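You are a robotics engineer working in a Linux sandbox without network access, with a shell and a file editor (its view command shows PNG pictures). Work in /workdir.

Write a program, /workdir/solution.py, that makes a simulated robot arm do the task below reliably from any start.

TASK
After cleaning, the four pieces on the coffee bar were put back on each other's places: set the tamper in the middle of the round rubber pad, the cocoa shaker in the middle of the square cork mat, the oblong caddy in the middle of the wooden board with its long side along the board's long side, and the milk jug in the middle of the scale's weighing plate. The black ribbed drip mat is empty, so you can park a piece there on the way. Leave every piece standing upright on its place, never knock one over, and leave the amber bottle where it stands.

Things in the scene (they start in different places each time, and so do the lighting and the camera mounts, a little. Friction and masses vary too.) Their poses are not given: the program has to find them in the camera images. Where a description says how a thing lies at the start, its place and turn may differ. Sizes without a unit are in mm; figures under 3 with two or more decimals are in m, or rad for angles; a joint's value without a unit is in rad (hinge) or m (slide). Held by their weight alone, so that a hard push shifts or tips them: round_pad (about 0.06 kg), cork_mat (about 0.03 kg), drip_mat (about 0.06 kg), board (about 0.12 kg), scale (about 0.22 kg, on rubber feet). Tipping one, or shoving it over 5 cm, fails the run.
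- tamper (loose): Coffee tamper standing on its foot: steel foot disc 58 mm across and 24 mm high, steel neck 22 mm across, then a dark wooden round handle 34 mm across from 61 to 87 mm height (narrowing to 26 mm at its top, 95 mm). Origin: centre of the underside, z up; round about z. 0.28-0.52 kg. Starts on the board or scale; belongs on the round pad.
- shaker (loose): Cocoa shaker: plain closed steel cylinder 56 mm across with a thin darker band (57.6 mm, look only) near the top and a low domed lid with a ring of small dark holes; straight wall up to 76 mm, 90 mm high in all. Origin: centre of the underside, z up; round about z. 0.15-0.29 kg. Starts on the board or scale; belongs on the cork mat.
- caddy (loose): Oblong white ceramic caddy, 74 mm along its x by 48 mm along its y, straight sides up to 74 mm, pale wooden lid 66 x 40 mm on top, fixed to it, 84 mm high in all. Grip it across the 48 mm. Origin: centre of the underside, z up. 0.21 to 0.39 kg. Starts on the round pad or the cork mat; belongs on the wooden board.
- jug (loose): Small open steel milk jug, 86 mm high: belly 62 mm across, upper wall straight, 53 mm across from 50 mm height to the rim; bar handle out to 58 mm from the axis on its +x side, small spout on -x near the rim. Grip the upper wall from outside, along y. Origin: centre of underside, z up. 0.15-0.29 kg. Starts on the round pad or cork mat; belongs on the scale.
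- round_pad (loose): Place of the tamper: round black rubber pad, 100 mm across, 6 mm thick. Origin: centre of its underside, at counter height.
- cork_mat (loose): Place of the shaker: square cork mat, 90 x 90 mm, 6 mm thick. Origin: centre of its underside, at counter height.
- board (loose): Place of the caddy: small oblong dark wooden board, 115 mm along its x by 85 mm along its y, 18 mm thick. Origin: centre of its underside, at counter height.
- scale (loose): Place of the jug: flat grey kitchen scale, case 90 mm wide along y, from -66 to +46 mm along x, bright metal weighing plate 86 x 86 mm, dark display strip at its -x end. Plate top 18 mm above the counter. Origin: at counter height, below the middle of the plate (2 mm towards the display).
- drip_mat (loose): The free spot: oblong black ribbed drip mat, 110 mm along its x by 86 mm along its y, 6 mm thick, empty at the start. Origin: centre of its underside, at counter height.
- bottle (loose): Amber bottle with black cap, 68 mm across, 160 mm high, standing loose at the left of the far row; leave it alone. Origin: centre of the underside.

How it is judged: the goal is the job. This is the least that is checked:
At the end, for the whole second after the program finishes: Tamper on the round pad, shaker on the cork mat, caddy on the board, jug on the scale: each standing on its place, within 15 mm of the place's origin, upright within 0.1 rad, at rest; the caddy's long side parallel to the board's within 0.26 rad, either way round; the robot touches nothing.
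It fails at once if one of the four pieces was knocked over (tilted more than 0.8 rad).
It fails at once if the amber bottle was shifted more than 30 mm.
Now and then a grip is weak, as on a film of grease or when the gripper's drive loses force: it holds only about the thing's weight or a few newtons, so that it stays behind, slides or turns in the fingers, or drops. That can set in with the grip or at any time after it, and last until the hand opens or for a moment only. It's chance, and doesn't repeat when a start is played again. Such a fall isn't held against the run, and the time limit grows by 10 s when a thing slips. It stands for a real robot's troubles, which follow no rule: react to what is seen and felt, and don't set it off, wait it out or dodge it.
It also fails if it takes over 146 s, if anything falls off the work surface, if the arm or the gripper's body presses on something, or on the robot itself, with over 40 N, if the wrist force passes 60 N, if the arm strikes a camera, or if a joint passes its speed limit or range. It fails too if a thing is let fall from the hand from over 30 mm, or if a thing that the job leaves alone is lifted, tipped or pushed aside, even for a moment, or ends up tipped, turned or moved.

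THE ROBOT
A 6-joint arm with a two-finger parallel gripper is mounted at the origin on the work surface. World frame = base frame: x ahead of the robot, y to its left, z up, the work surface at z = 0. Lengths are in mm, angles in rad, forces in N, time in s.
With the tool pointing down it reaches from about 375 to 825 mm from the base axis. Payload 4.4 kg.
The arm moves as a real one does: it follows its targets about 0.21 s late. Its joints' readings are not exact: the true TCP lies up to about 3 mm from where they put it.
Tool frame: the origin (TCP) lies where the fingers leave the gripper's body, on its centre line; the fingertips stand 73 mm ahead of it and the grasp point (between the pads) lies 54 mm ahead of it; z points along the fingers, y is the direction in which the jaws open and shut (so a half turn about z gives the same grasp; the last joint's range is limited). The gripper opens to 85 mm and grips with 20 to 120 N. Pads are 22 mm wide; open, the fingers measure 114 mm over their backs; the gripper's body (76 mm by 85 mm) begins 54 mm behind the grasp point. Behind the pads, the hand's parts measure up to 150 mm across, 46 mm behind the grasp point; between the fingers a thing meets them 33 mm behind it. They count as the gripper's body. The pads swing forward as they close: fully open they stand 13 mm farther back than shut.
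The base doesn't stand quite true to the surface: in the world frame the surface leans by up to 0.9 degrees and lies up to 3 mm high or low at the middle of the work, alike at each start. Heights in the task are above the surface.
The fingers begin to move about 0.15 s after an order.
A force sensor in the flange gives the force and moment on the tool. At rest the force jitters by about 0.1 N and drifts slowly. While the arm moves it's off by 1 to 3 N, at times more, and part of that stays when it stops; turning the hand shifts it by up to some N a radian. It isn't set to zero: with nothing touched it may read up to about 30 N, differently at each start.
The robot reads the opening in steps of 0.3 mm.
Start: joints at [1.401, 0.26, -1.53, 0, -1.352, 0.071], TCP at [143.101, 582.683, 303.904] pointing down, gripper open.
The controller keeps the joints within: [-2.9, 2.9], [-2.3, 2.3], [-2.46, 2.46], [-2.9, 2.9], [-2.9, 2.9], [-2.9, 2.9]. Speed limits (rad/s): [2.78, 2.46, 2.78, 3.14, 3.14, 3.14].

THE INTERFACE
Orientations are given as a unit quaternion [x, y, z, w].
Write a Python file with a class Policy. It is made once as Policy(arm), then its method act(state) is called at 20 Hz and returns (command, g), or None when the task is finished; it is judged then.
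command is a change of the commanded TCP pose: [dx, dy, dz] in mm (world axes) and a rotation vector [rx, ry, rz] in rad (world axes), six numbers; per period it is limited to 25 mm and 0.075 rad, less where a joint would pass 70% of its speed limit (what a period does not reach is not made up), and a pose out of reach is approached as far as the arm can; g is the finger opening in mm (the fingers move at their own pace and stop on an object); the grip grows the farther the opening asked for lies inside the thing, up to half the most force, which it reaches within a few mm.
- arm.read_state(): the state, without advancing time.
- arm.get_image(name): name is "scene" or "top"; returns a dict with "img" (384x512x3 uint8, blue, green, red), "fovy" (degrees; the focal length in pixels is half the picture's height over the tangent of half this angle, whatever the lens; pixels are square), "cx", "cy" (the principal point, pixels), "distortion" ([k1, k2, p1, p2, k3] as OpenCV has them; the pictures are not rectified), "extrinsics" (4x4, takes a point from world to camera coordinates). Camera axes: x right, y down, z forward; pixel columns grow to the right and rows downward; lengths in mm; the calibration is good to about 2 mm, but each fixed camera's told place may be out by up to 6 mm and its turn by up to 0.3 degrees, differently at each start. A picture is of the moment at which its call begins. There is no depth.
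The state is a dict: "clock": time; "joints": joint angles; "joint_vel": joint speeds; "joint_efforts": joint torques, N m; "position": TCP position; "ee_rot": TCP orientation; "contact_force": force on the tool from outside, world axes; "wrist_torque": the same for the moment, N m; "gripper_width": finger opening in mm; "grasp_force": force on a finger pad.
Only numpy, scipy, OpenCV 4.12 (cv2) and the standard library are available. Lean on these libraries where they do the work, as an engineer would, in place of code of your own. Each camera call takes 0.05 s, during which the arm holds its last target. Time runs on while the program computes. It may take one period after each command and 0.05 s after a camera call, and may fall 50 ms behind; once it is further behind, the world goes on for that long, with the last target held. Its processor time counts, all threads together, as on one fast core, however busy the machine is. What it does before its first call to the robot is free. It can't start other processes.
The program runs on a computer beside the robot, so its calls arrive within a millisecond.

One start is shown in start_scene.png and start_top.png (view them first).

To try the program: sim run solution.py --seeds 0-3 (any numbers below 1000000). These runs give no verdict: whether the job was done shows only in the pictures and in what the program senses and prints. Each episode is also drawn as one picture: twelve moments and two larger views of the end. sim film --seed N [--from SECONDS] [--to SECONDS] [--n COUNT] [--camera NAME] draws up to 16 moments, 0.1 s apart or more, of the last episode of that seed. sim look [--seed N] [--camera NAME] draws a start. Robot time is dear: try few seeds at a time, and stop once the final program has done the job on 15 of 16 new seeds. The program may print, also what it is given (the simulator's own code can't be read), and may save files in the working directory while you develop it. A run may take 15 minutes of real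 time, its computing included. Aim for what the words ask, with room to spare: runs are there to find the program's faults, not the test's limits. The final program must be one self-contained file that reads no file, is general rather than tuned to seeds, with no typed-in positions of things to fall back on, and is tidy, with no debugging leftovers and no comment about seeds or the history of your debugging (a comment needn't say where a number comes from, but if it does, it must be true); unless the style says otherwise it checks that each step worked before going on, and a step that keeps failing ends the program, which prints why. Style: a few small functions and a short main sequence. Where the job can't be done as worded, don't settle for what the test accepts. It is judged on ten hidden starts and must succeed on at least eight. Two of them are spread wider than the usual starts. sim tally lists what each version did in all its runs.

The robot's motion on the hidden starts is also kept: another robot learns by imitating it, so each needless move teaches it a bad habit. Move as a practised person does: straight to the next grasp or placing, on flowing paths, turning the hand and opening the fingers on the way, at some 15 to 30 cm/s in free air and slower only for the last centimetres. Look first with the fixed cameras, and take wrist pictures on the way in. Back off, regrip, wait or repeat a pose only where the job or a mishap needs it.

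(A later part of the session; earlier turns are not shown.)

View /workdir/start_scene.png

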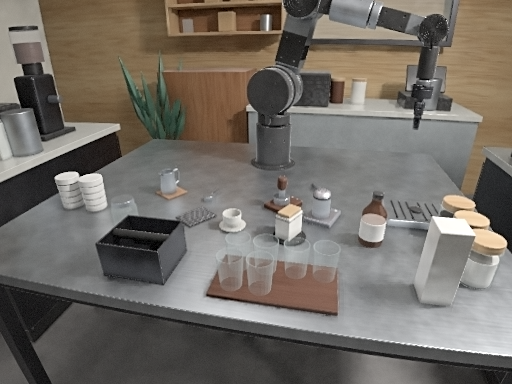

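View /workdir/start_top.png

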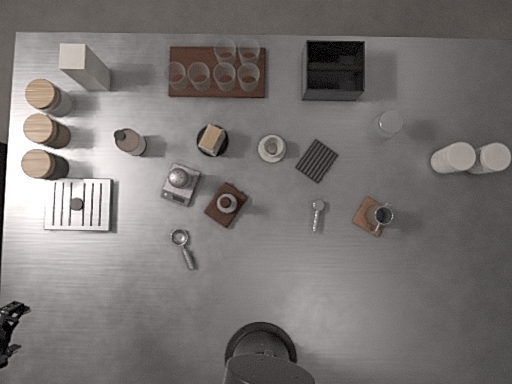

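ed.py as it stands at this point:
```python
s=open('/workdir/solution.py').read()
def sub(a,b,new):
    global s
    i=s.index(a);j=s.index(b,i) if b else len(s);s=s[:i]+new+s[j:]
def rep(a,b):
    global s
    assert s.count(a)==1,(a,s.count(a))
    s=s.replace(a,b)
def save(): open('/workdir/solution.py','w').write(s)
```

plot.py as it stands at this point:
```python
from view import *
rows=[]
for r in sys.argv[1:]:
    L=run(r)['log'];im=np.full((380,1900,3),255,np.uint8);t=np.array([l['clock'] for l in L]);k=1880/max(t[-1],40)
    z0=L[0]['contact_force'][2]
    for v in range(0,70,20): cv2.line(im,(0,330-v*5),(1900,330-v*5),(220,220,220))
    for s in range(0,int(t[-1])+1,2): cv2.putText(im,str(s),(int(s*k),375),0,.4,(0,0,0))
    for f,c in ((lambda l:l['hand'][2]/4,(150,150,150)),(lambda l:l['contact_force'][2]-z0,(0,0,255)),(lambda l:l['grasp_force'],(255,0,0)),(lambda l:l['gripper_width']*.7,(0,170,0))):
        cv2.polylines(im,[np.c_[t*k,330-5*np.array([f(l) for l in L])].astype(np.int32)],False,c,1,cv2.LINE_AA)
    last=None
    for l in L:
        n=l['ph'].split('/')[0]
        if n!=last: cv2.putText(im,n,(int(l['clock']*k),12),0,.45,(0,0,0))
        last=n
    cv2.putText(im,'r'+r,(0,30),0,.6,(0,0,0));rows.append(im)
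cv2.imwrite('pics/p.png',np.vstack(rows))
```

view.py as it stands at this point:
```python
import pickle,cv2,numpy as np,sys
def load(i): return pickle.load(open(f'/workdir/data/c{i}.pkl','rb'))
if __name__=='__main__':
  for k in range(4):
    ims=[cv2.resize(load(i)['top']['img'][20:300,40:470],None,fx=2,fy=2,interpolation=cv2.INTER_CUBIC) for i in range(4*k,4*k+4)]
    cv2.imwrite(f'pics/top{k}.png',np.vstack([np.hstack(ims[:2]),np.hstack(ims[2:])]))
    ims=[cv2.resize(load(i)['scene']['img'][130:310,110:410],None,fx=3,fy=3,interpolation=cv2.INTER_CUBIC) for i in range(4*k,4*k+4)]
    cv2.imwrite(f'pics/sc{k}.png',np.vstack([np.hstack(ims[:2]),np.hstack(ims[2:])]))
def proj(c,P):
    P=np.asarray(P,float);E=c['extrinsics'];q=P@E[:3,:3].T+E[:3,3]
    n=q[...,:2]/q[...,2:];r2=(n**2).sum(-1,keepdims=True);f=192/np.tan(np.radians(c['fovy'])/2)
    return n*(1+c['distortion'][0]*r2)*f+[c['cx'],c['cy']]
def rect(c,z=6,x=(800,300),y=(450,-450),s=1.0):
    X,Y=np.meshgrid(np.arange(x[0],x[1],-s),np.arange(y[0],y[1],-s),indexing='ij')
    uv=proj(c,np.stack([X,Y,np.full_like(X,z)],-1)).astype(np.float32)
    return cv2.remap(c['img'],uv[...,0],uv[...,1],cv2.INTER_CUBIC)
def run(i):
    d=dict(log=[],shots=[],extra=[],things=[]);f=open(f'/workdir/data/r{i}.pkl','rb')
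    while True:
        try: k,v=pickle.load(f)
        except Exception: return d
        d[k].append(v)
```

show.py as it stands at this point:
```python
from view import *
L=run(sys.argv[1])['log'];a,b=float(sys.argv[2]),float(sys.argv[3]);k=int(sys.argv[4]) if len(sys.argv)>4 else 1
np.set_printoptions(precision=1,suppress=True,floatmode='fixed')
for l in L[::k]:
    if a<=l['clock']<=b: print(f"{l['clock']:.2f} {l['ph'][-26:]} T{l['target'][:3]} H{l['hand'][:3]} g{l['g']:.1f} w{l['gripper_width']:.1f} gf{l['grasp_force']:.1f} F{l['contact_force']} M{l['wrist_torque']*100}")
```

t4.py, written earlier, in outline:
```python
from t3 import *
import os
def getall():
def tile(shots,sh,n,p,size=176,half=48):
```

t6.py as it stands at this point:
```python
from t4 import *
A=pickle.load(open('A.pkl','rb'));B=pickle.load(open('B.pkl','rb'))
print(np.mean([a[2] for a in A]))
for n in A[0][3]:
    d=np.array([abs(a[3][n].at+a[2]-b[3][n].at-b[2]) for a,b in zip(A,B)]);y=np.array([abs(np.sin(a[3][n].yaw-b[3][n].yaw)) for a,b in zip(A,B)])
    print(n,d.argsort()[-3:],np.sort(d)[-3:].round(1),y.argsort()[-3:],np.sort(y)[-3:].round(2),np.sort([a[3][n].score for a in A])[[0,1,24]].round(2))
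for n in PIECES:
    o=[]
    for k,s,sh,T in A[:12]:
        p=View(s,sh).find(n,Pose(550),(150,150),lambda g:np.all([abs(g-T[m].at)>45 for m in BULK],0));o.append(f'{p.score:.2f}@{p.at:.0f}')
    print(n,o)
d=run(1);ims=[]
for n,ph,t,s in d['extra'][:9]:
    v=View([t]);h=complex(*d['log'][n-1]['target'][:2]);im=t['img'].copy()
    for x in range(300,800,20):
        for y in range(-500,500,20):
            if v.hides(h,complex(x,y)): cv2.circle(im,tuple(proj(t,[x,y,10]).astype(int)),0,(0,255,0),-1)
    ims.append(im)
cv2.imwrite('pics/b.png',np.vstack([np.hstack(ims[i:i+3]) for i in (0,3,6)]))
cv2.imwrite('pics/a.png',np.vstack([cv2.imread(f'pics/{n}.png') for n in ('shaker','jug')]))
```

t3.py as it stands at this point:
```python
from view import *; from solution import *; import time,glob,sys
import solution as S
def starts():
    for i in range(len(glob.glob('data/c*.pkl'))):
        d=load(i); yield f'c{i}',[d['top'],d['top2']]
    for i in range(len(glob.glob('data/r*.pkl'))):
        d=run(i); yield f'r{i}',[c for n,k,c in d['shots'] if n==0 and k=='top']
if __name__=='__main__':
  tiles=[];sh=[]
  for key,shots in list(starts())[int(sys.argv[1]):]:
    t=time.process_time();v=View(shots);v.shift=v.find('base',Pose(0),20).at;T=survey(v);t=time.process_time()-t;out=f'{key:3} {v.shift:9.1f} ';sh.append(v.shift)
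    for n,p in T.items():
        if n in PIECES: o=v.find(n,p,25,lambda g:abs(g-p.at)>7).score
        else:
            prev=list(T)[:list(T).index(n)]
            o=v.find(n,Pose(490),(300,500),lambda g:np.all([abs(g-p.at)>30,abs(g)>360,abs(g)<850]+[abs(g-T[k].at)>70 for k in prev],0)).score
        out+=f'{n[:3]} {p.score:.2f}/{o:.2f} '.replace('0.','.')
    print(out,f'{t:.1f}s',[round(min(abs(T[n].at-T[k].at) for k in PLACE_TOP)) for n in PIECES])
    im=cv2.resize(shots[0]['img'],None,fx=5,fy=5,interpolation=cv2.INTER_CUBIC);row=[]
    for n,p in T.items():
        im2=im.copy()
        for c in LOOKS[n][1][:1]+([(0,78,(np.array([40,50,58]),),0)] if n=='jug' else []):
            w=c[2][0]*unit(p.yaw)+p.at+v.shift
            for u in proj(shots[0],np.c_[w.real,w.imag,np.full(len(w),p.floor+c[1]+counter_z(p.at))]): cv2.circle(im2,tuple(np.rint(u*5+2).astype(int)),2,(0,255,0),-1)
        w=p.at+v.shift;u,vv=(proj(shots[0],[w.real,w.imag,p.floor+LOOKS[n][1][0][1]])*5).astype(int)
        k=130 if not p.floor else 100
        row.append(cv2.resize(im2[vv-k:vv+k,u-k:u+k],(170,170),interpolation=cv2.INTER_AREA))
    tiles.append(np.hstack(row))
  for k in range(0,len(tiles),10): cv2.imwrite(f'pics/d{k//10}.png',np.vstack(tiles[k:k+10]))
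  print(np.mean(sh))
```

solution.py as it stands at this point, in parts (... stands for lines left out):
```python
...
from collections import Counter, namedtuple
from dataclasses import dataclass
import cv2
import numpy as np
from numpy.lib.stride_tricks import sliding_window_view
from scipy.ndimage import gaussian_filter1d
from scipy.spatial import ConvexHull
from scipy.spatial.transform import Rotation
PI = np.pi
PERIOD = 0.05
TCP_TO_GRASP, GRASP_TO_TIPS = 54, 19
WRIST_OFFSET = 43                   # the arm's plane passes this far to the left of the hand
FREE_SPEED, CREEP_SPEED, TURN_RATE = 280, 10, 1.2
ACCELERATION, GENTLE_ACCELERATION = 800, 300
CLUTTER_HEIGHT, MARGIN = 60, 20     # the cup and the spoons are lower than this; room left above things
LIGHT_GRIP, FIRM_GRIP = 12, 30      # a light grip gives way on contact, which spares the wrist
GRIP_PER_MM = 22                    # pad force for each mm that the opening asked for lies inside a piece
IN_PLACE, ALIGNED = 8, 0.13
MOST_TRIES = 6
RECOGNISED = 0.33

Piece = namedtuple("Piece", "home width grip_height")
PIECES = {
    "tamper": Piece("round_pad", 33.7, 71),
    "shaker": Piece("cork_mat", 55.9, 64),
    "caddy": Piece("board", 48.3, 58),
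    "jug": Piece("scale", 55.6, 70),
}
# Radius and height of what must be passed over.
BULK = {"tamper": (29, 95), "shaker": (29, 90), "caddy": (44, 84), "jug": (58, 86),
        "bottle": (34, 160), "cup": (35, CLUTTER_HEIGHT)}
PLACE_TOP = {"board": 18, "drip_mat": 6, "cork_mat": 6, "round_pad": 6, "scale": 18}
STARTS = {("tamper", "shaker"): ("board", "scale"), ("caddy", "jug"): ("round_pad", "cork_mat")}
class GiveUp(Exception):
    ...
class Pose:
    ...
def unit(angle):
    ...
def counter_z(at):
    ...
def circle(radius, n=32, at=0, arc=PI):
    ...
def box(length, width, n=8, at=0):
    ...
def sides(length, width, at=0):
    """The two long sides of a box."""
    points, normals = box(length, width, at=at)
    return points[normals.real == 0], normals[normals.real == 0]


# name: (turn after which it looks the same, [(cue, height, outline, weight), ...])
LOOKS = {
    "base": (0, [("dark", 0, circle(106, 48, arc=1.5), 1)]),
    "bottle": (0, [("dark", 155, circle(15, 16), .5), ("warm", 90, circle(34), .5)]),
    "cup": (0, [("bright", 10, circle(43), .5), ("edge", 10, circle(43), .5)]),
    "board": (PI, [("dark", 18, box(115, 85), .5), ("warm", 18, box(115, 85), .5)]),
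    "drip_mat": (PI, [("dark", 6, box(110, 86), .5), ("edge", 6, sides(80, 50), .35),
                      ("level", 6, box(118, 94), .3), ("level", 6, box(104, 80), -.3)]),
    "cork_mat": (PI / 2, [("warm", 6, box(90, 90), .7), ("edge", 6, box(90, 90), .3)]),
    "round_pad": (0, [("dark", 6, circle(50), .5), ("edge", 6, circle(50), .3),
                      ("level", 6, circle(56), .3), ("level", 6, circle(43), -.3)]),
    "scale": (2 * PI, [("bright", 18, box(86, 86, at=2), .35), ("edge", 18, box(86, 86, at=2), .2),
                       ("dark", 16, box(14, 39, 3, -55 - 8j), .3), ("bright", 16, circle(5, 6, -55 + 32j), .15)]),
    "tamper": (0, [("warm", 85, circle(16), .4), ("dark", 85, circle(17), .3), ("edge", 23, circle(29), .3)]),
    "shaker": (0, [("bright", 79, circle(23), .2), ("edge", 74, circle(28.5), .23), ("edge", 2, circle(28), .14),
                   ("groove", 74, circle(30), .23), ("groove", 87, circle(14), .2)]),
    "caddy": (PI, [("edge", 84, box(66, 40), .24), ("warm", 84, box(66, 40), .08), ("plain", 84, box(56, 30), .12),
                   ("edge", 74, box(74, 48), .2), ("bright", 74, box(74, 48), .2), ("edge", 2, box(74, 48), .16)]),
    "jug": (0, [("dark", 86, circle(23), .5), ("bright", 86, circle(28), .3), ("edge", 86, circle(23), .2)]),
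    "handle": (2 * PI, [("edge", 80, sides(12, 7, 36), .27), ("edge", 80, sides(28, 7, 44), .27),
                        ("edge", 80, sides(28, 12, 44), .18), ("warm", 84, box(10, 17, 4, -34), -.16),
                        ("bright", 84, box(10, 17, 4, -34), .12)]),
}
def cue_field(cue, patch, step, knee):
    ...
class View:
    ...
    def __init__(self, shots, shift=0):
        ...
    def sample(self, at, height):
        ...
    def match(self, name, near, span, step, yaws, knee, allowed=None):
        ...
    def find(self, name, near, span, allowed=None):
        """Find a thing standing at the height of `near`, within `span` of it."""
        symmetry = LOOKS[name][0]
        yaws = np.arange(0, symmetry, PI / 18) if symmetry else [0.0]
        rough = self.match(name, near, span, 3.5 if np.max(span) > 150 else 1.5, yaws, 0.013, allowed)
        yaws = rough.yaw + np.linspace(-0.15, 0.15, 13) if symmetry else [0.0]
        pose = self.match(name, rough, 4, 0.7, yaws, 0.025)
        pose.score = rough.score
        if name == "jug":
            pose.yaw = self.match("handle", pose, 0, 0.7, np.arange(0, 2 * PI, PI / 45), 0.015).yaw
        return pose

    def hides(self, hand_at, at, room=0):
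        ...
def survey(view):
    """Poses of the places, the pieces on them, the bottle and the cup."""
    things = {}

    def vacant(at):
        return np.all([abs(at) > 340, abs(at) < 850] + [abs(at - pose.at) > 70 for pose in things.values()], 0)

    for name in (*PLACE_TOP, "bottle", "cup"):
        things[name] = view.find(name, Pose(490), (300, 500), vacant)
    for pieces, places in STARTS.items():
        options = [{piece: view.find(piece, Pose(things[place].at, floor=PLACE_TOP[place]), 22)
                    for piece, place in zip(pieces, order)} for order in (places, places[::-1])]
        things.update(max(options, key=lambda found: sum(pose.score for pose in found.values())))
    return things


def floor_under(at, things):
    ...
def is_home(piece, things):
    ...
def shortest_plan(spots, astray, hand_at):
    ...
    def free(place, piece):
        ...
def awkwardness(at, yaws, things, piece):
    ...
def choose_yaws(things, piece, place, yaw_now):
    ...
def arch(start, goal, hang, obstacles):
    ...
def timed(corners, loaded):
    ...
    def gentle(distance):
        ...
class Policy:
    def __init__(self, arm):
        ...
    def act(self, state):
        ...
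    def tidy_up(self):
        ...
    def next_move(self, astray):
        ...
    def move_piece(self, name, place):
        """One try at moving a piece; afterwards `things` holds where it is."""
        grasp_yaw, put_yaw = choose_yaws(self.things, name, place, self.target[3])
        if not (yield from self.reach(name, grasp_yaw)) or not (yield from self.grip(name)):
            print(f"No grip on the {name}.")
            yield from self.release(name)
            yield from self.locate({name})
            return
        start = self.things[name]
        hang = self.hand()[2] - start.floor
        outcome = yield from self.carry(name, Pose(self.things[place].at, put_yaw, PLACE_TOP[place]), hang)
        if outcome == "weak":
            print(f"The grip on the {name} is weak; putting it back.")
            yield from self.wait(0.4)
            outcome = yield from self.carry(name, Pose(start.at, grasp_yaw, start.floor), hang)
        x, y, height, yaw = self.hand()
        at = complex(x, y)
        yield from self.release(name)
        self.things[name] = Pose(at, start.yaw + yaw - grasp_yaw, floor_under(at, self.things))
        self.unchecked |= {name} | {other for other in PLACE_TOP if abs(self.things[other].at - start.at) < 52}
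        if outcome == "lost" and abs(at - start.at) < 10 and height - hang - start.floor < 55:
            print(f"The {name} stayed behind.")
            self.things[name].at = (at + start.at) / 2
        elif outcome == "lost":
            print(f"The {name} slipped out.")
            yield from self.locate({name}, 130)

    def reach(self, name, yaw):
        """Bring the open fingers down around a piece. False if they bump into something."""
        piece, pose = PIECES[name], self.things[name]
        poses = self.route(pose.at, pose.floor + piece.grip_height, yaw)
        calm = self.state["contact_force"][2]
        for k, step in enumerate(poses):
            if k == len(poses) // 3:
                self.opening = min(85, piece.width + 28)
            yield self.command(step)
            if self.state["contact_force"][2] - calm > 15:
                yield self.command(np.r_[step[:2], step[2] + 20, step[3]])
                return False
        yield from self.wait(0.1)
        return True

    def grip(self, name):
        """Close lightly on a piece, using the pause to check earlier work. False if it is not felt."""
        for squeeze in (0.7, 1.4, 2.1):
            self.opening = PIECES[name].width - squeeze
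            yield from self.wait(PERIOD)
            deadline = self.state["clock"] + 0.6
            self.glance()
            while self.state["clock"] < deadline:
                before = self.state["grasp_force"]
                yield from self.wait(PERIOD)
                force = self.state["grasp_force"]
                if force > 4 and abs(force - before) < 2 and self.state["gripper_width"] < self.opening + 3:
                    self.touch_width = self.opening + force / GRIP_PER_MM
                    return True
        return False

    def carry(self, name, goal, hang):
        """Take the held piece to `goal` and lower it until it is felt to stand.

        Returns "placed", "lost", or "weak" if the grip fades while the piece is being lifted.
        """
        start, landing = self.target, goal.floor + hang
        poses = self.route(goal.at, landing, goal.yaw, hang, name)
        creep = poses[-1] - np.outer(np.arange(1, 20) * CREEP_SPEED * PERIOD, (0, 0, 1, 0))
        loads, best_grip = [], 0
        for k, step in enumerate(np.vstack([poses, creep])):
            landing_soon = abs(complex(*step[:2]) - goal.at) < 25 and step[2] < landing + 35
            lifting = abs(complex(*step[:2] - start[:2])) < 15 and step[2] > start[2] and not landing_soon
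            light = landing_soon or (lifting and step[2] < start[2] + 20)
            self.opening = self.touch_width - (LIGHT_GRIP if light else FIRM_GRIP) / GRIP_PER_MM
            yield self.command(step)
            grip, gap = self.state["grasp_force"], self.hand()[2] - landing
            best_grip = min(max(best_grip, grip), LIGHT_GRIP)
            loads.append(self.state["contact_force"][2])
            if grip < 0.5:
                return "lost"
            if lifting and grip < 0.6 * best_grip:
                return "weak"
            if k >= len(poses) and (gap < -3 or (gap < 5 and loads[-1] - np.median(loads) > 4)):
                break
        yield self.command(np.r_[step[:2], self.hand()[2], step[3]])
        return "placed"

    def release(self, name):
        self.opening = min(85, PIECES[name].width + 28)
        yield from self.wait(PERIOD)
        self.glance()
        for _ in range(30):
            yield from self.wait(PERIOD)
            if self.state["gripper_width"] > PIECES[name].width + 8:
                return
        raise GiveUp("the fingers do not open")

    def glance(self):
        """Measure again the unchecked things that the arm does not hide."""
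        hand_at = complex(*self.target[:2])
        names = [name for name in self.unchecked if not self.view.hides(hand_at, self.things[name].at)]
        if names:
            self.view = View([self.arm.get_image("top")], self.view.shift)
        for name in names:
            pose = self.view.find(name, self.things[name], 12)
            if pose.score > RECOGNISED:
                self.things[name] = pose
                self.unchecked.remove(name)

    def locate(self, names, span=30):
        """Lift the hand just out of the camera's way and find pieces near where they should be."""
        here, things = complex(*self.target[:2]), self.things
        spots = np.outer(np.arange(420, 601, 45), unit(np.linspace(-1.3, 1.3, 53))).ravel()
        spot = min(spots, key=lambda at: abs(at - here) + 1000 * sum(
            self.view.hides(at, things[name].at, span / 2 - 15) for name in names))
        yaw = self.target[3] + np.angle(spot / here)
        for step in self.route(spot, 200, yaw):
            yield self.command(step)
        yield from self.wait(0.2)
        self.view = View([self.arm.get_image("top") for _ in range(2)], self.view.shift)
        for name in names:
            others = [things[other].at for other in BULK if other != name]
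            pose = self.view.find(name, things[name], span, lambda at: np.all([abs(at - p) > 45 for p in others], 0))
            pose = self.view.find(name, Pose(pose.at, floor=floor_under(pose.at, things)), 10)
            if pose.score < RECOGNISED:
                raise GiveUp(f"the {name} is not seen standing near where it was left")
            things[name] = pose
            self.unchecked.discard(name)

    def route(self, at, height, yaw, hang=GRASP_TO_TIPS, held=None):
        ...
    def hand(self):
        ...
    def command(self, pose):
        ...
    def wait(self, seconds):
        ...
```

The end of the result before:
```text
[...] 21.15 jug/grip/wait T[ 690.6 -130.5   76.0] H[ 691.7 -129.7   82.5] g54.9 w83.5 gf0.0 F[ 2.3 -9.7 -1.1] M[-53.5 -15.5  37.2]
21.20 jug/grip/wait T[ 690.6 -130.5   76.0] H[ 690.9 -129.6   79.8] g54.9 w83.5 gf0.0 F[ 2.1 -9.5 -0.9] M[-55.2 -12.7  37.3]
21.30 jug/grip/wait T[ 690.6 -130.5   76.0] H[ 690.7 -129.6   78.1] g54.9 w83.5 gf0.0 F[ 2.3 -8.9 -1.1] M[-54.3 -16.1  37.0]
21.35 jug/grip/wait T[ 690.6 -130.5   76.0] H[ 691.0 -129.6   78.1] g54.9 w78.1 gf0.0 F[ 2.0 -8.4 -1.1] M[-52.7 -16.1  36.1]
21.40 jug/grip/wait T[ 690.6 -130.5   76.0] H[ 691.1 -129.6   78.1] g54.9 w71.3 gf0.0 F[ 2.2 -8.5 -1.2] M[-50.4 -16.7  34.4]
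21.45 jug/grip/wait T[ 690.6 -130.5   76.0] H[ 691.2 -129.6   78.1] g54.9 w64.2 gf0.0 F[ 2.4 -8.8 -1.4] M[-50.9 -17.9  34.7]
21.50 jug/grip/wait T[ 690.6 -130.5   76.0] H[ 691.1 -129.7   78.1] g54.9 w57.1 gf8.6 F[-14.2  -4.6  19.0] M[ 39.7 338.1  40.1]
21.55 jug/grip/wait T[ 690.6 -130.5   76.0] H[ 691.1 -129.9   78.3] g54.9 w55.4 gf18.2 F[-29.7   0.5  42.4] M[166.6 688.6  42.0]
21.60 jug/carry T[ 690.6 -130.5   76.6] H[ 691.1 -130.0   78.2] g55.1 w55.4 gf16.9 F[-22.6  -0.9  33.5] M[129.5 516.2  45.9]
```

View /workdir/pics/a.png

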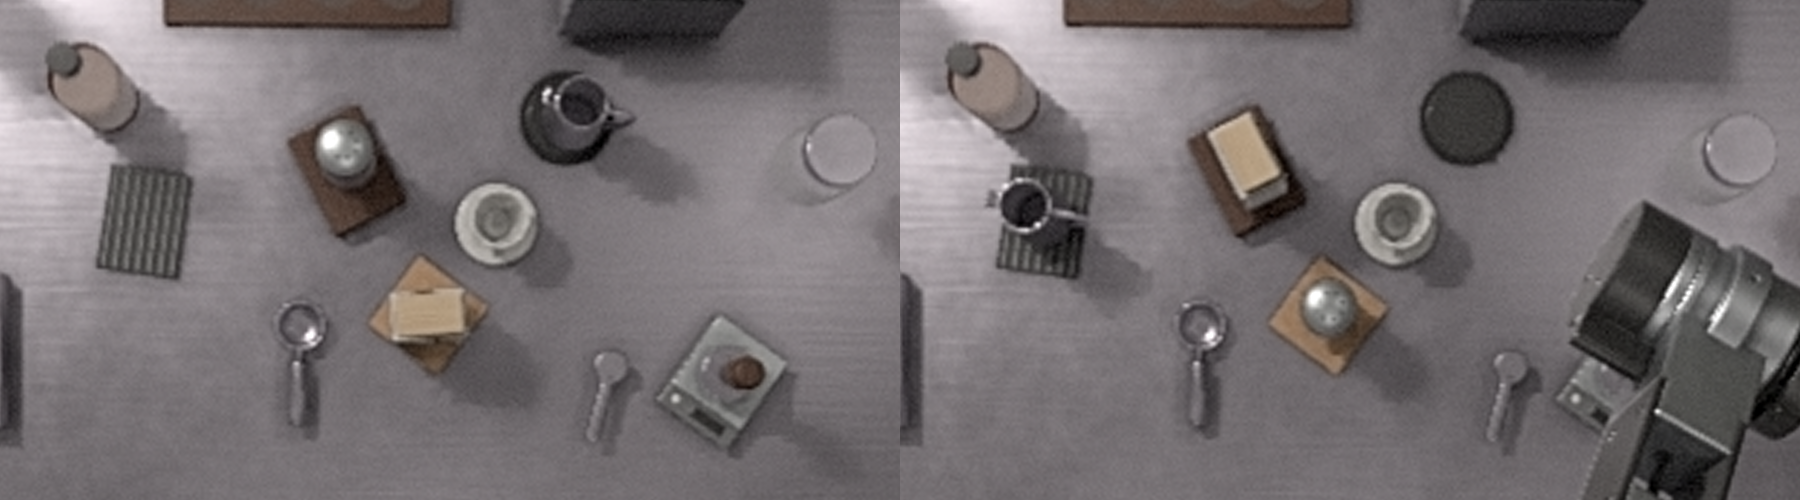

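```bash
cd /workdir; python3 - <<'E'
from ed import *
sub('LIGHT_GRIP, FIRM','GRIP_PER_MM','''FIRM_GRIP, LANDING_GRIP = 30, 2     # a relaxed grip gives way at touchdown, which spares the wrist
''')
sub('    def find','    def hides','''    def find(self, name, near, span, twist=PI, allowed=None):
        """Find a thing standing at the height of `near`, within `span` and `twist` of it."""
        def turns(symmetry, step):
            count = int(min(twist, symmetry / 2) / step)
            return near.yaw + step * np.arange(-count, count + 1)

        symmetry = LOOKS[name][0]
        step = 3.5 if np.max(span) > 150 else 1.5
        rough = self.match(name, near, span, step, turns(symmetry, PI / 18), 0.013, allowed)
        yaws = rough.yaw + np.linspace(-0.15, 0.15, 13 if symmetry else 1)
        pose = self.match(name, rough, 4, 0.7, yaws, 0.025)
        pose.score = rough.score
        if name == "jug":
            pose.yaw = self.match("handle", pose, 0, 0.7, turns(2 * PI, PI / 45), 0.015).yaw
        return pose

''')
rep("rough.yaw + np.linspace(-0.15, 0.15, 13 if symmetry else 1)","rough.yaw + np.linspace(-0.15, 0.15, 13) if symmetry else [0.0]")
rep("return near.yaw + step * np.arange(-count, count + 1)","return near.yaw + step * np.arange(-count, count + 1) if symmetry else [0.0]")
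rep("(300, 500), vacant","(300, 500), allowed=vacant")
rep("self.view.find(name, self.things[name], 12)","self.view.find(name, self.things[name], 12, 0.2)")
sub("            others = [things","            if pose.score < REC",'''            others = [things[other].at for other in BULK if other != name]
            pose = self.view.find(name, things[name], span, span / 150,
                                  lambda at: np.all([abs(at - other) > 45 for other in others], 0))
            pose.floor = floor_under(pose.at, things)
            pose = self.view.find(name, pose, 10, 0.2)
''')
sub('        if not (yield from self.reach','        outcome = yield','''        start = self.things[name]
        grip_height = (yield from self.reach(name, grasp_yaw)) and (yield from self.grip(name))
        if not grip_height:
            print(f"No grip on the {name}.")
            yield from self.release(name)
            yield from self.locate({name})
            return
        hang = grip_height - start.floor
''')
rep('''        yield from self.wait(0.1)
        return True
''','''        yield from self.pause(0.1)
        return True
''')
sub('    def grip','    def carry','''    def grip(self, name):
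        """Close on a piece. Returns the hand's height when it took hold, or None if nothing is felt.

        The pads swing downwards as they close and could wedge a piece on its mat, so the hand rises meanwhile.
        """
        width, caught = PIECES[name].width, None
        for k in range(14):
            self.opening = width + np.interp(k, (2, 5), (9, -0.9))
            yield self.command(self.target + (0, 0, 1.2 if k else 2.5, 0))
            if caught:
                self.touch_width = self.opening + self.state["grasp_force"] / GRIP_PER_MM
                return caught
            if self.state["grasp_force"] > 3 and self.state["gripper_width"] < width + 0.7:
                caught = self.hand()[2]
        return None

''')
sub('        loads, best_grip','    def release','''        loads, best_grip = [], 0
        for k, step in enumerate(np.vstack([poses, creep])):
            arriving = abs(complex(*step[:2]) - goal.at) < 25
            lifting = abs(complex(*step[:2] - start[:2])) < 25 and not arriving
            wanted = np.interp(step[2] - landing, (8, 50), (LANDING_GRIP, FIRM_GRIP)) if arriving else FIRM_GRIP
            self.opening = self.touch_width - wanted / GRIP_PER_MM
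            yield self.command(step)
            grip, gap = self.state["grasp_force"], self.hand()[2] - landing
            best_grip = max(best_grip, grip)
            loads.append(self.state["contact_force"][2])
            if grip < 0.5 and not (arriving and gap < 10):
                return "lost"
            if lifting and grip < 0.6 * best_grip:
                return "weak"
            if k >= len(poses) and (gap < -4 or (gap < 5 and loads[-1] - np.median(loads) > 4)):
                break
        yield self.command(np.r_[step[:2], self.hand()[2], step[3]])
        return "placed"

''')
rep('''        yield from self.wait(PERIOD)
        self.glance()
        for _ in range(30):''','''        yield from self.wait(PERIOD)
        yield from self.pause(0.05)
        for _ in range(30):''')
sub('    def glance','        hand_at','''    def pause(self, seconds):
        """Hold still, using the time to measure again the unchecked things that the arm does not hide."""
''')
rep('''                self.unchecked.remove(name)
''','''                self.unchecked.remove(name)
        yield from self.wait(PERIOD if names else seconds)
''')
rep('"round_pad", 33.7, 71','"round_pad", 33.7, 68');rep('55.9, 64','55.9, 61');rep('48.3, 58','48.3, 55');rep('55.6, 70','55.6, 67')
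save()
E
(cat solution.py; echo EXTRA=0; cat tail.py) > dev.py; sim run dev.py --seeds 5,7,8 | grep -v drawn; python3 plot.py 10 11 12
```

View /workdir/pics/p.png

```text
seed 5: ran (48.29 s, 1.34 s of it while the program computed)
  peaks (forces smoothed over 0.04 s; joint_speed as a share of its limit): {'wrist_N': 34.57, 'joint_speed': 0.27}
  printed:
    log 10
    The caddy slipped out.
seed 7: ran (44.0 s, 1.5 s of it while the program computed)
  peaks (forces smoothed over 0.04 s; joint_speed as a share of its limit): {'wrist_N': 25.14, 'joint_speed': 0.29}
  printed:
    log 12
    The caddy slipped out.
    The caddy slipped out.
    The grip on the shaker is weak; putting it back.
seed 8: ran (42.03 s, 1.48 s of it while the program computed)
  peaks (forces smoothed over 0.04 s; joint_speed as a share of its limit): {'wrist_N': 24.6, 'joint_speed': 0.3}
  printed:
    log 11
    The caddy slipped out.
3 run
```

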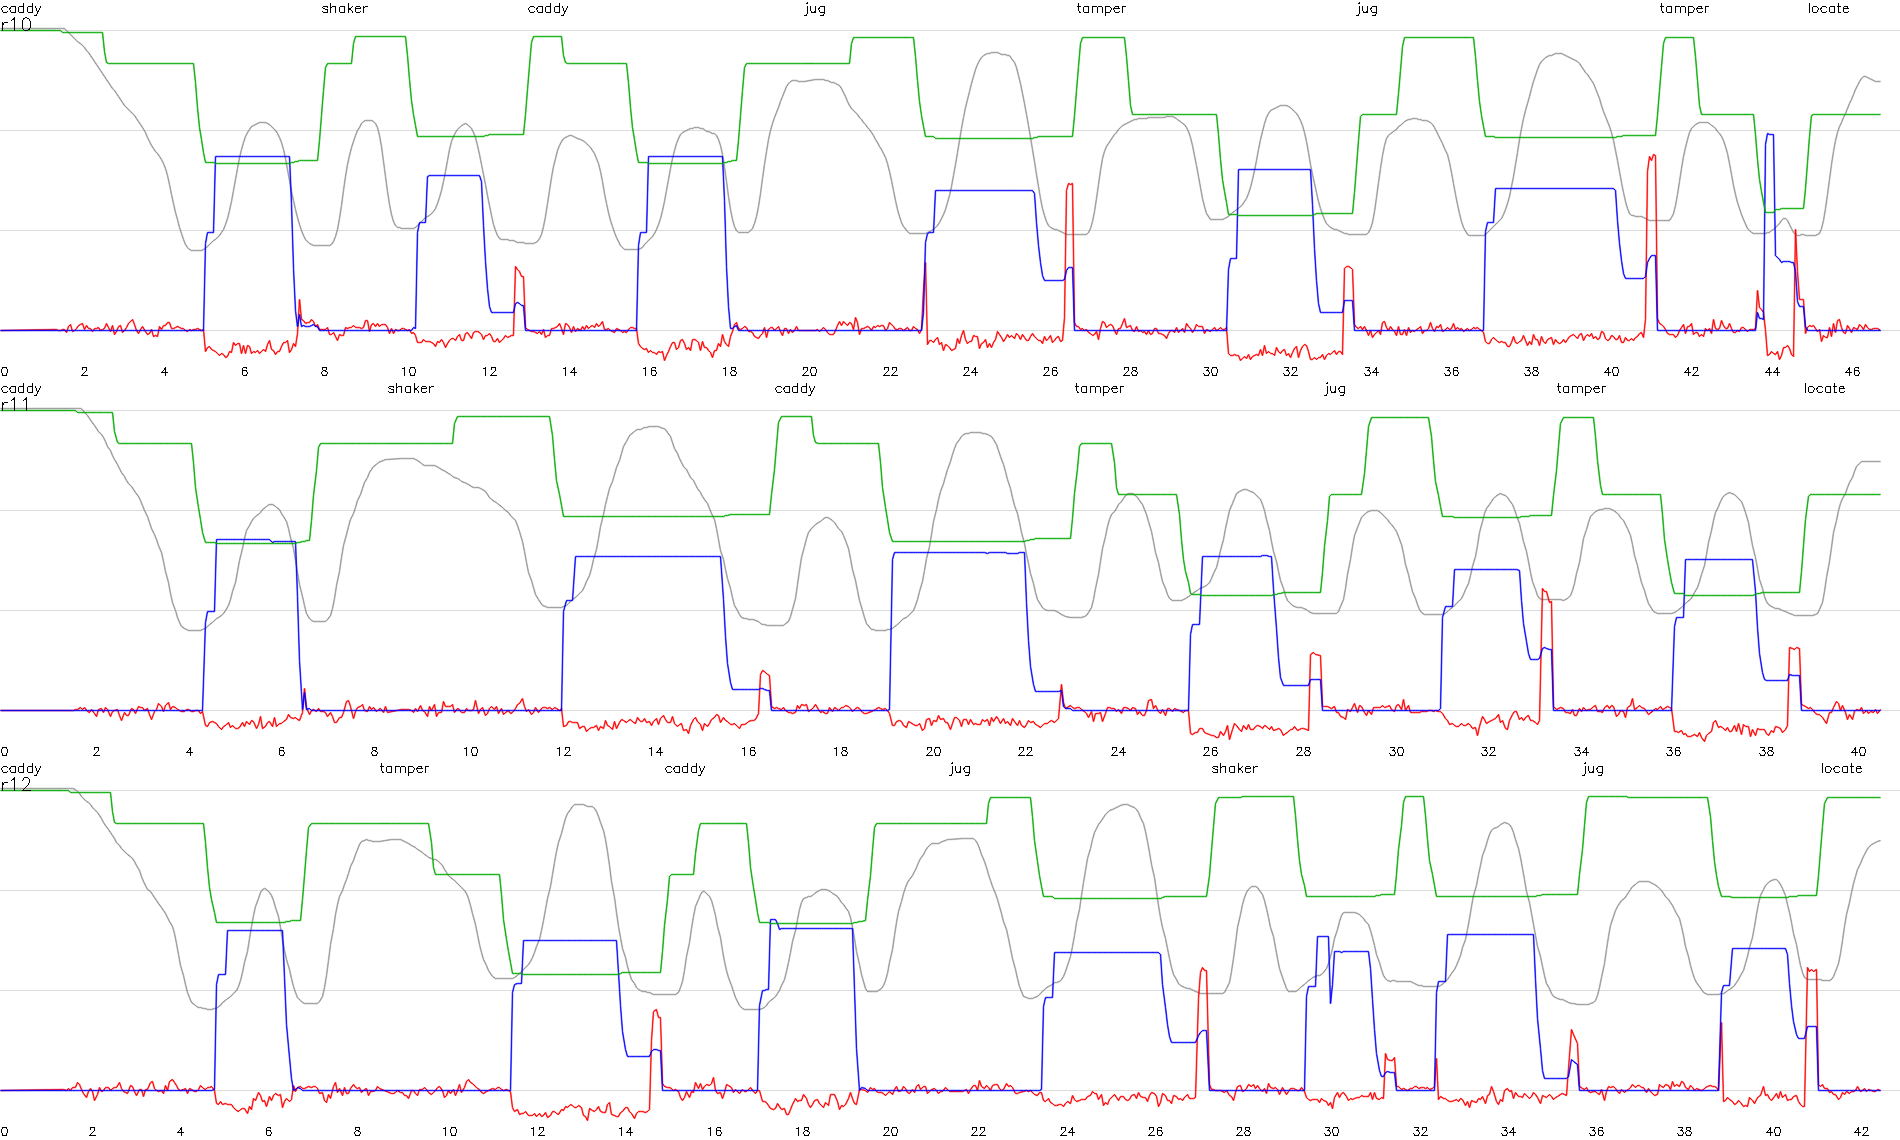

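```bash
cd /workdir; cat > upd.py <<'E'
from view import *
for r in sys.argv[1:]:
  d=run(r);last={};o=[]
  for n,sh,T in d['things']:
    for k,p in T.items():
      if k in last and last[k]['at']!=p['at'] and p['score']: o.append(f"{k[:4]} {p['at']-last[k]['at']:.0f} ({p['score']:.2f})")
      last[k]=p
  print(r,'; '.join(o))
E
python3 upd.py 6 7 9 10 11 12; python3 show.py 10 43.5 44.1;  python3 show.py 10 30.2 30.6; python3 -c "
from t4 import *
d=run(10);o=[]
for n,k,c in d['shots'][3:]:
    _,sh,T=[t for t in d['things'] if t[0]>n][0]
    o.append(tile([c],sh,'tamper',Pose(**T['tamper']),250,70))
cv2.imwrite('pics/a.png',np.hstack(o[-6:]))
"
```

View /workdir/pics/a.png

```text
6 cork -3+1j (0.78); jug 0-4j (0.84); shak 2+4j (0.54); drip 4-6j (0.74); scal 1-2j (0.71); jug 1-2j (0.73); roun 2+0j (1.06); cadd 2+2j (0.52); boar -1+0j (0.71); tamp 0-2j (0.65); cadd 2+3j (0.59)
7 cork 2-1j (0.74); cadd 0-4j (0.47); shak 3+2j (0.53); scal 2+0j (0.59); jug 0+3j (0.77); boar 1-2j (0.81); roun 0-0j (1.14); tamp 0+1j (0.92); cadd 2+2j (0.62)
9 shak 1+3j (0.65); drip -1+2j (0.75); scal -1-0j (0.59); jug -2+2j (0.74); cork 0-1j (0.69); roun 0+2j (0.86); shak -1-2j (0.53); cadd -1+5j (0.59); boar 2-5j (0.84); tamp -1+1j (0.79); cadd -3+1j (0.62)
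10 boar 0-2j (0.93); cork 0-4j (0.76); shak 2+3j (0.58); cadd 2-3j (0.62); roun -2+0j (1.01); jug 4+1j (0.87); tamp -9+2j (0.57); tamp 5-5j (0.62); jug 2-2j (0.70)
11 cadd -2-1j (0.63); cork 2-3j (0.78); boar 1-1j (0.90); shak 4+5j (0.53); cadd -4+0j (0.64); roun 0-1j (1.15); scal 1-2j (0.80); jug -1+2j (0.60); tamp -4+2j (0.64)
12 cadd -4+2j (0.59); roun 0+1j (1.04); boar 1+0j (0.95); tamp -2-1j (0.71); cadd -3+4j (0.63); drip -2-6j (0.85); cork -2-0j (0.76); scal -1+1j (0.92); jug -2+3j (0.87); shak -0+1j (0.49); jug -4+2j (0.66)
43.59 tamper/grip T[ 685.4 -125.0   76.5] H[ 686.0 -125.5   81.3] g42.7 w61.7 gf0.0 F[ 1.4 -9.5 -1.9] M[-52.5 -13.1  35.1]
43.64 tamper/grip T[ 685.4 -125.0   77.7] H[ 685.7 -125.2   79.2] g42.7 w61.7 gf0.0 F[ 1.3 -9.3 -1.7] M[-55.6  -9.4  35.9]
43.69 tamper/grip T[ 685.4 -125.0   78.9] H[ 685.5 -125.0   78.0] g42.7 w61.7 gf0.0 F[ 1.6 -9.9 -1.6] M[-54.3 -11.9  35.8]
43.74 tamper/grip T[ 685.4 -125.0   80.1] H[ 685.5 -124.9   77.4] g39.4 w61.7 gf0.0 F[ 1.6 -9.6 -1.7] M[-54.8 -12.2  36.4]
43.79 tamper/grip T[ 685.4 -125.0   81.3] H[ 685.5 -124.8   77.4] g36.1 w56.0 gf0.0 F[ 1.6 -9.1 -1.4] M[-53.7 -13.3  36.4]
43.84 tamper/grip T[ 685.4 -125.0   82.5] H[ 685.6 -124.7   77.5] g32.8 w48.6 gf3.4 F[  9.0 -11.2   6.2] M[ -78.4 -159.7   34.7]
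43.89 tamper/grip T[ 685.4 -125.0   83.7] H[ 685.6 -124.7   77.5] g32.8 w43.1 gf2.4 F[  5.5 -10.0   2.7] M[ -69.6 -105.3   35.1]
43.94 tamper/grip T[ 685.4 -125.0   84.9] H[ 685.5 -124.6   77.4] g32.8 w39.6 gf2.4 F[  5.7 -10.1   2.4] M[ -69.8 -107.0   34.4]
43.99 tamper/grip T[ 685.4 -125.0   86.1] H[ 685.5 -124.6   77.4] g32.8 w36.3 gf2.1 F[ 5.3 -9.7  1.7] M[-66.8 -95.0  34.1]
44.04 tamper/grip T[ 685.4 -125.0   87.3] H[ 685.5 -124.6   77.4] g32.8 w33.6 gf37.0 F[ 2.1 -8.9 -1.7] M[-53.9 -14.0  35.1]
44.09 tamper/carry T[ 685.8 -125.1   87.3] H[ 684.9 -124.5   77.7] g34.4 w33.6 gf39.3 F[ 2.3 -9.6 -6.7] M[-55.5 -22.2  36.9]
30.24 tamper/grip T[ 427.8 -287.9   89.7] H[ 427.8 -286.7   88.4] g42.7 w61.7 gf0.0 F[ 1.7 -8.6 -1.6] M[-49.4 -14.9  33.9]
30.29 tamper/grip T[ 427.8 -287.9   90.9] H[ 428.1 -287.1   88.4] g42.7 w61.7 gf0.0 F[ 1.7 -8.2 -1.2] M[-49.4 -15.3  32.8]
30.34 tamper/grip T[ 427.8 -287.9   92.1] H[ 428.1 -287.3   88.4] g39.4 w61.7 gf0.0 F[ 1.6 -8.2 -1.8] M[-46.9 -15.2  32.3]
30.39 tamper/grip T[ 427.8 -287.9   93.3] H[ 428.0 -287.4   88.4] g36.1 w56.0 gf0.0 F[ 1.8 -7.9 -1.6] M[-48.4 -16.9  33.1]
30.44 tamper/grip T[ 427.8 -287.9   94.5] H[ 427.9 -287.5   88.4] g32.8 w48.6 gf0.0 F[ 1.9 -8.4 -1.3] M[-48.5 -17.2  33.0]
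30.49 tamper/grip T[ 427.8 -287.9   95.7] H[ 427.9 -287.5   88.5] g32.8 w43.1 gf0.0 F[ 1.9 -8.6 -1.6] M[-48.6 -17.3  33.4]
30.54 tamper/grip T[ 427.8 -287.9   96.9] H[ 428.0 -287.7   88.9] g32.8 w39.6 gf0.0 F[ 2.1 -8.1 -1.6] M[-47.9 -16.3  33.5]
30.59 tamper/grip T[ 427.8 -287.9   98.1] H[ 427.9 -287.7   89.7] g32.8 w36.3 gf0.0 F[ 1.9 -8.3 -1.3] M[-49.9 -18.8  33.1]
```

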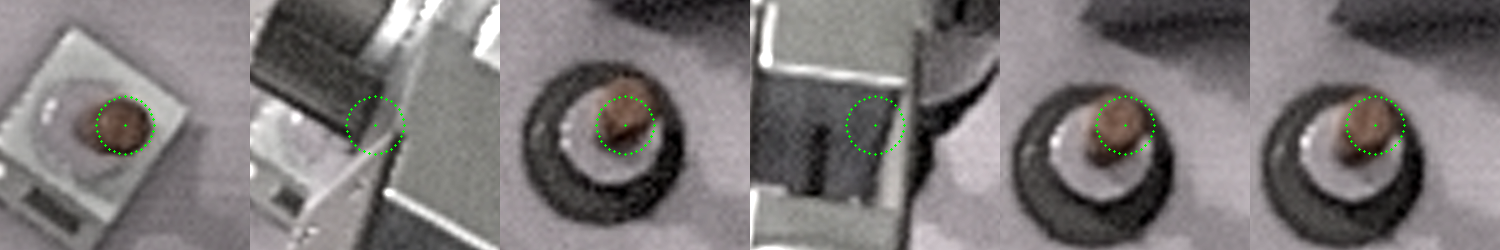

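```bash
cd /workdir; python3 - <<'E'
from ed import *
sub('    "tamper": (0, [','    "shaker": (0','''    "tamper": (0, [("warm", 85, circle(16), .35), ("dark", 85, circle(17), .12), ("edge", 85, circle(17), .13),
                   ("edge", 23, circle(29), .28), ("bright", 23, circle(28), .12)]),
''')
sub('        def turns','    def hides','''        def turns(middle, reach, step):
            return middle + step * np.arange(-int(reach / step), int(reach / step) + 1)

        pose, reach = near, min(twist, LOOKS[name][0] / 2)
        if np.max(span) > 50:
            pose = self.match(name, pose, span, 3.5, turns(pose.yaw, reach, PI / 18), 0.013, allowed)
            span, reach = 12, min(reach, 0.2)
        rough = self.match(name, pose, span, 1.5, turns(pose.yaw, reach, PI / 18), 0.013, allowed)
        pose = self.match(name, rough, 4, 0.7, turns(rough.yaw, min(reach, 0.15), 0.024), 0.025)
        pose.score = rough.score
        if name == "jug":
            pose.yaw = self.match("handle", pose, 0, 0.7, turns(near.yaw, twist, PI / 45), 0.015).yaw
        return pose

''')
rep("FIRM_GRIP, LANDING_GRIP = 30, 2 ","FIRM_GRIP, LANDING_GRIP = 30, 11")
rep("loads, best_grip = [], 0","loads, best_grip, eased = [], 0, 0")
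rep("self.touch_width - wanted / GRIP_PER_MM","self.touch_width - (wanted - eased) / GRIP_PER_MM")
rep('''            loads.append(''','''            eased += k >= len(poses) and grip > 9
            loads.append(''')
rep("1.2 if k else 2.5","1.2 if k else 4")
rep("IN_PLACE, ALIGNED = 8, 0.13","IN_PLACE, ALIGNED = 10, 0.15")
rep('''            if pose.score > RECOGNISED:
                self.things[name] = pose
                self.unchecked.remove(name)
''','''            if pose.score > RECOGNISED:
                self.unchecked.remove(name)
                if name in PLACE_TOP or abs(pose.at - self.things[name].at) > 6:
                    self.things[name] = pose
''')
save()
E
export OMP_NUM_THREADS=1; python3 t4.py >/dev/null; python3 t6.py | head -13; cat > t7.py <<'E'
from t4 import *
import glob
tl={n:[] for n in PIECES}
for r in range(2,len(glob.glob('data/r*.pkl'))):
    d=run(r);seen=set();T0=d['things'][0][2]
    for n,k,c in d['shots'][3:]:
        _,sh,T=[t for t in d['things'] if t[0]<=n][-1];v=View([c],sh);h=complex(*d['log'][n-1]['target'][:2])
        for p in PIECES:
            q=Pose(**T[p]);key=(p,round(q.at.real/40),round(q.at.imag/40))
            if abs(q.at-T0[p]['at'])>40 and not v.hides(h,q.at) and key not in seen and p not in d['log'][n-1]['ph']:
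                seen.add(key);f=v.find(p,q,12,.2);t=tile([c],sh,p,f,150);cv2.putText(t,f'{f.score:.2f}',(0,12),0,.45,(255,255,0));tl[p].append(t)
rows=[]
for p,t in tl.items():
    t=t[-24:];t+=[t[0]*0]*(-len(t)%12);rows+=[np.hstack(t[i:i+12]) for i in range(0,len(t),12)]
cv2.imwrite('pics/a.png',np.vstack(rows))
E
python3 t7.py
```

View /workdir/pics/a.png

```text
(0.6135593220338985-0.30169491525423736j)
board [37 34 24] [0.9 0.9 1. ] [47 34 27] [0.02 0.03 0.05] [0.72 0.72 0.87]
drip_mat [22 34 17] [ 8.5  8.5 11.8] [ 4 40 25] [0.05 0.05 0.05] [0.72 0.72 0.86]
cork_mat [42 31 12] [4.7 5.2 6. ] [16 11 12] [1. 1. 1.] [0.56 0.57 0.66]
round_pad [ 1  3 16] [1.9 2.2 2.3] [45 46 47] [0. 0. 0.] [0.65 0.69 0.94]
scale [21 32 30] [0.9 0.9 1.2] [34 46 19] [0.02 0.02 0.02] [0.45 0.57 0.73]
bottle [37  6 43] [0.8 1.7 6.1] [45 46 47] [0. 0. 0.] [0.48 0.51 0.7 ]
Traceback (most recent call last):
  File "/workdir/t6.py", line 5, in <module>
    d=np.array([abs(a[3][n].at+a[2]-b[3][n].at-b[2]) for a,b in zip(A,B)]);y=np.array([abs(np.sin(a[3][n].yaw-b[3][n].yaw)) for a,b in zip(A,B)])
                                    ~~~~^^^
KeyError: 'cup'
```

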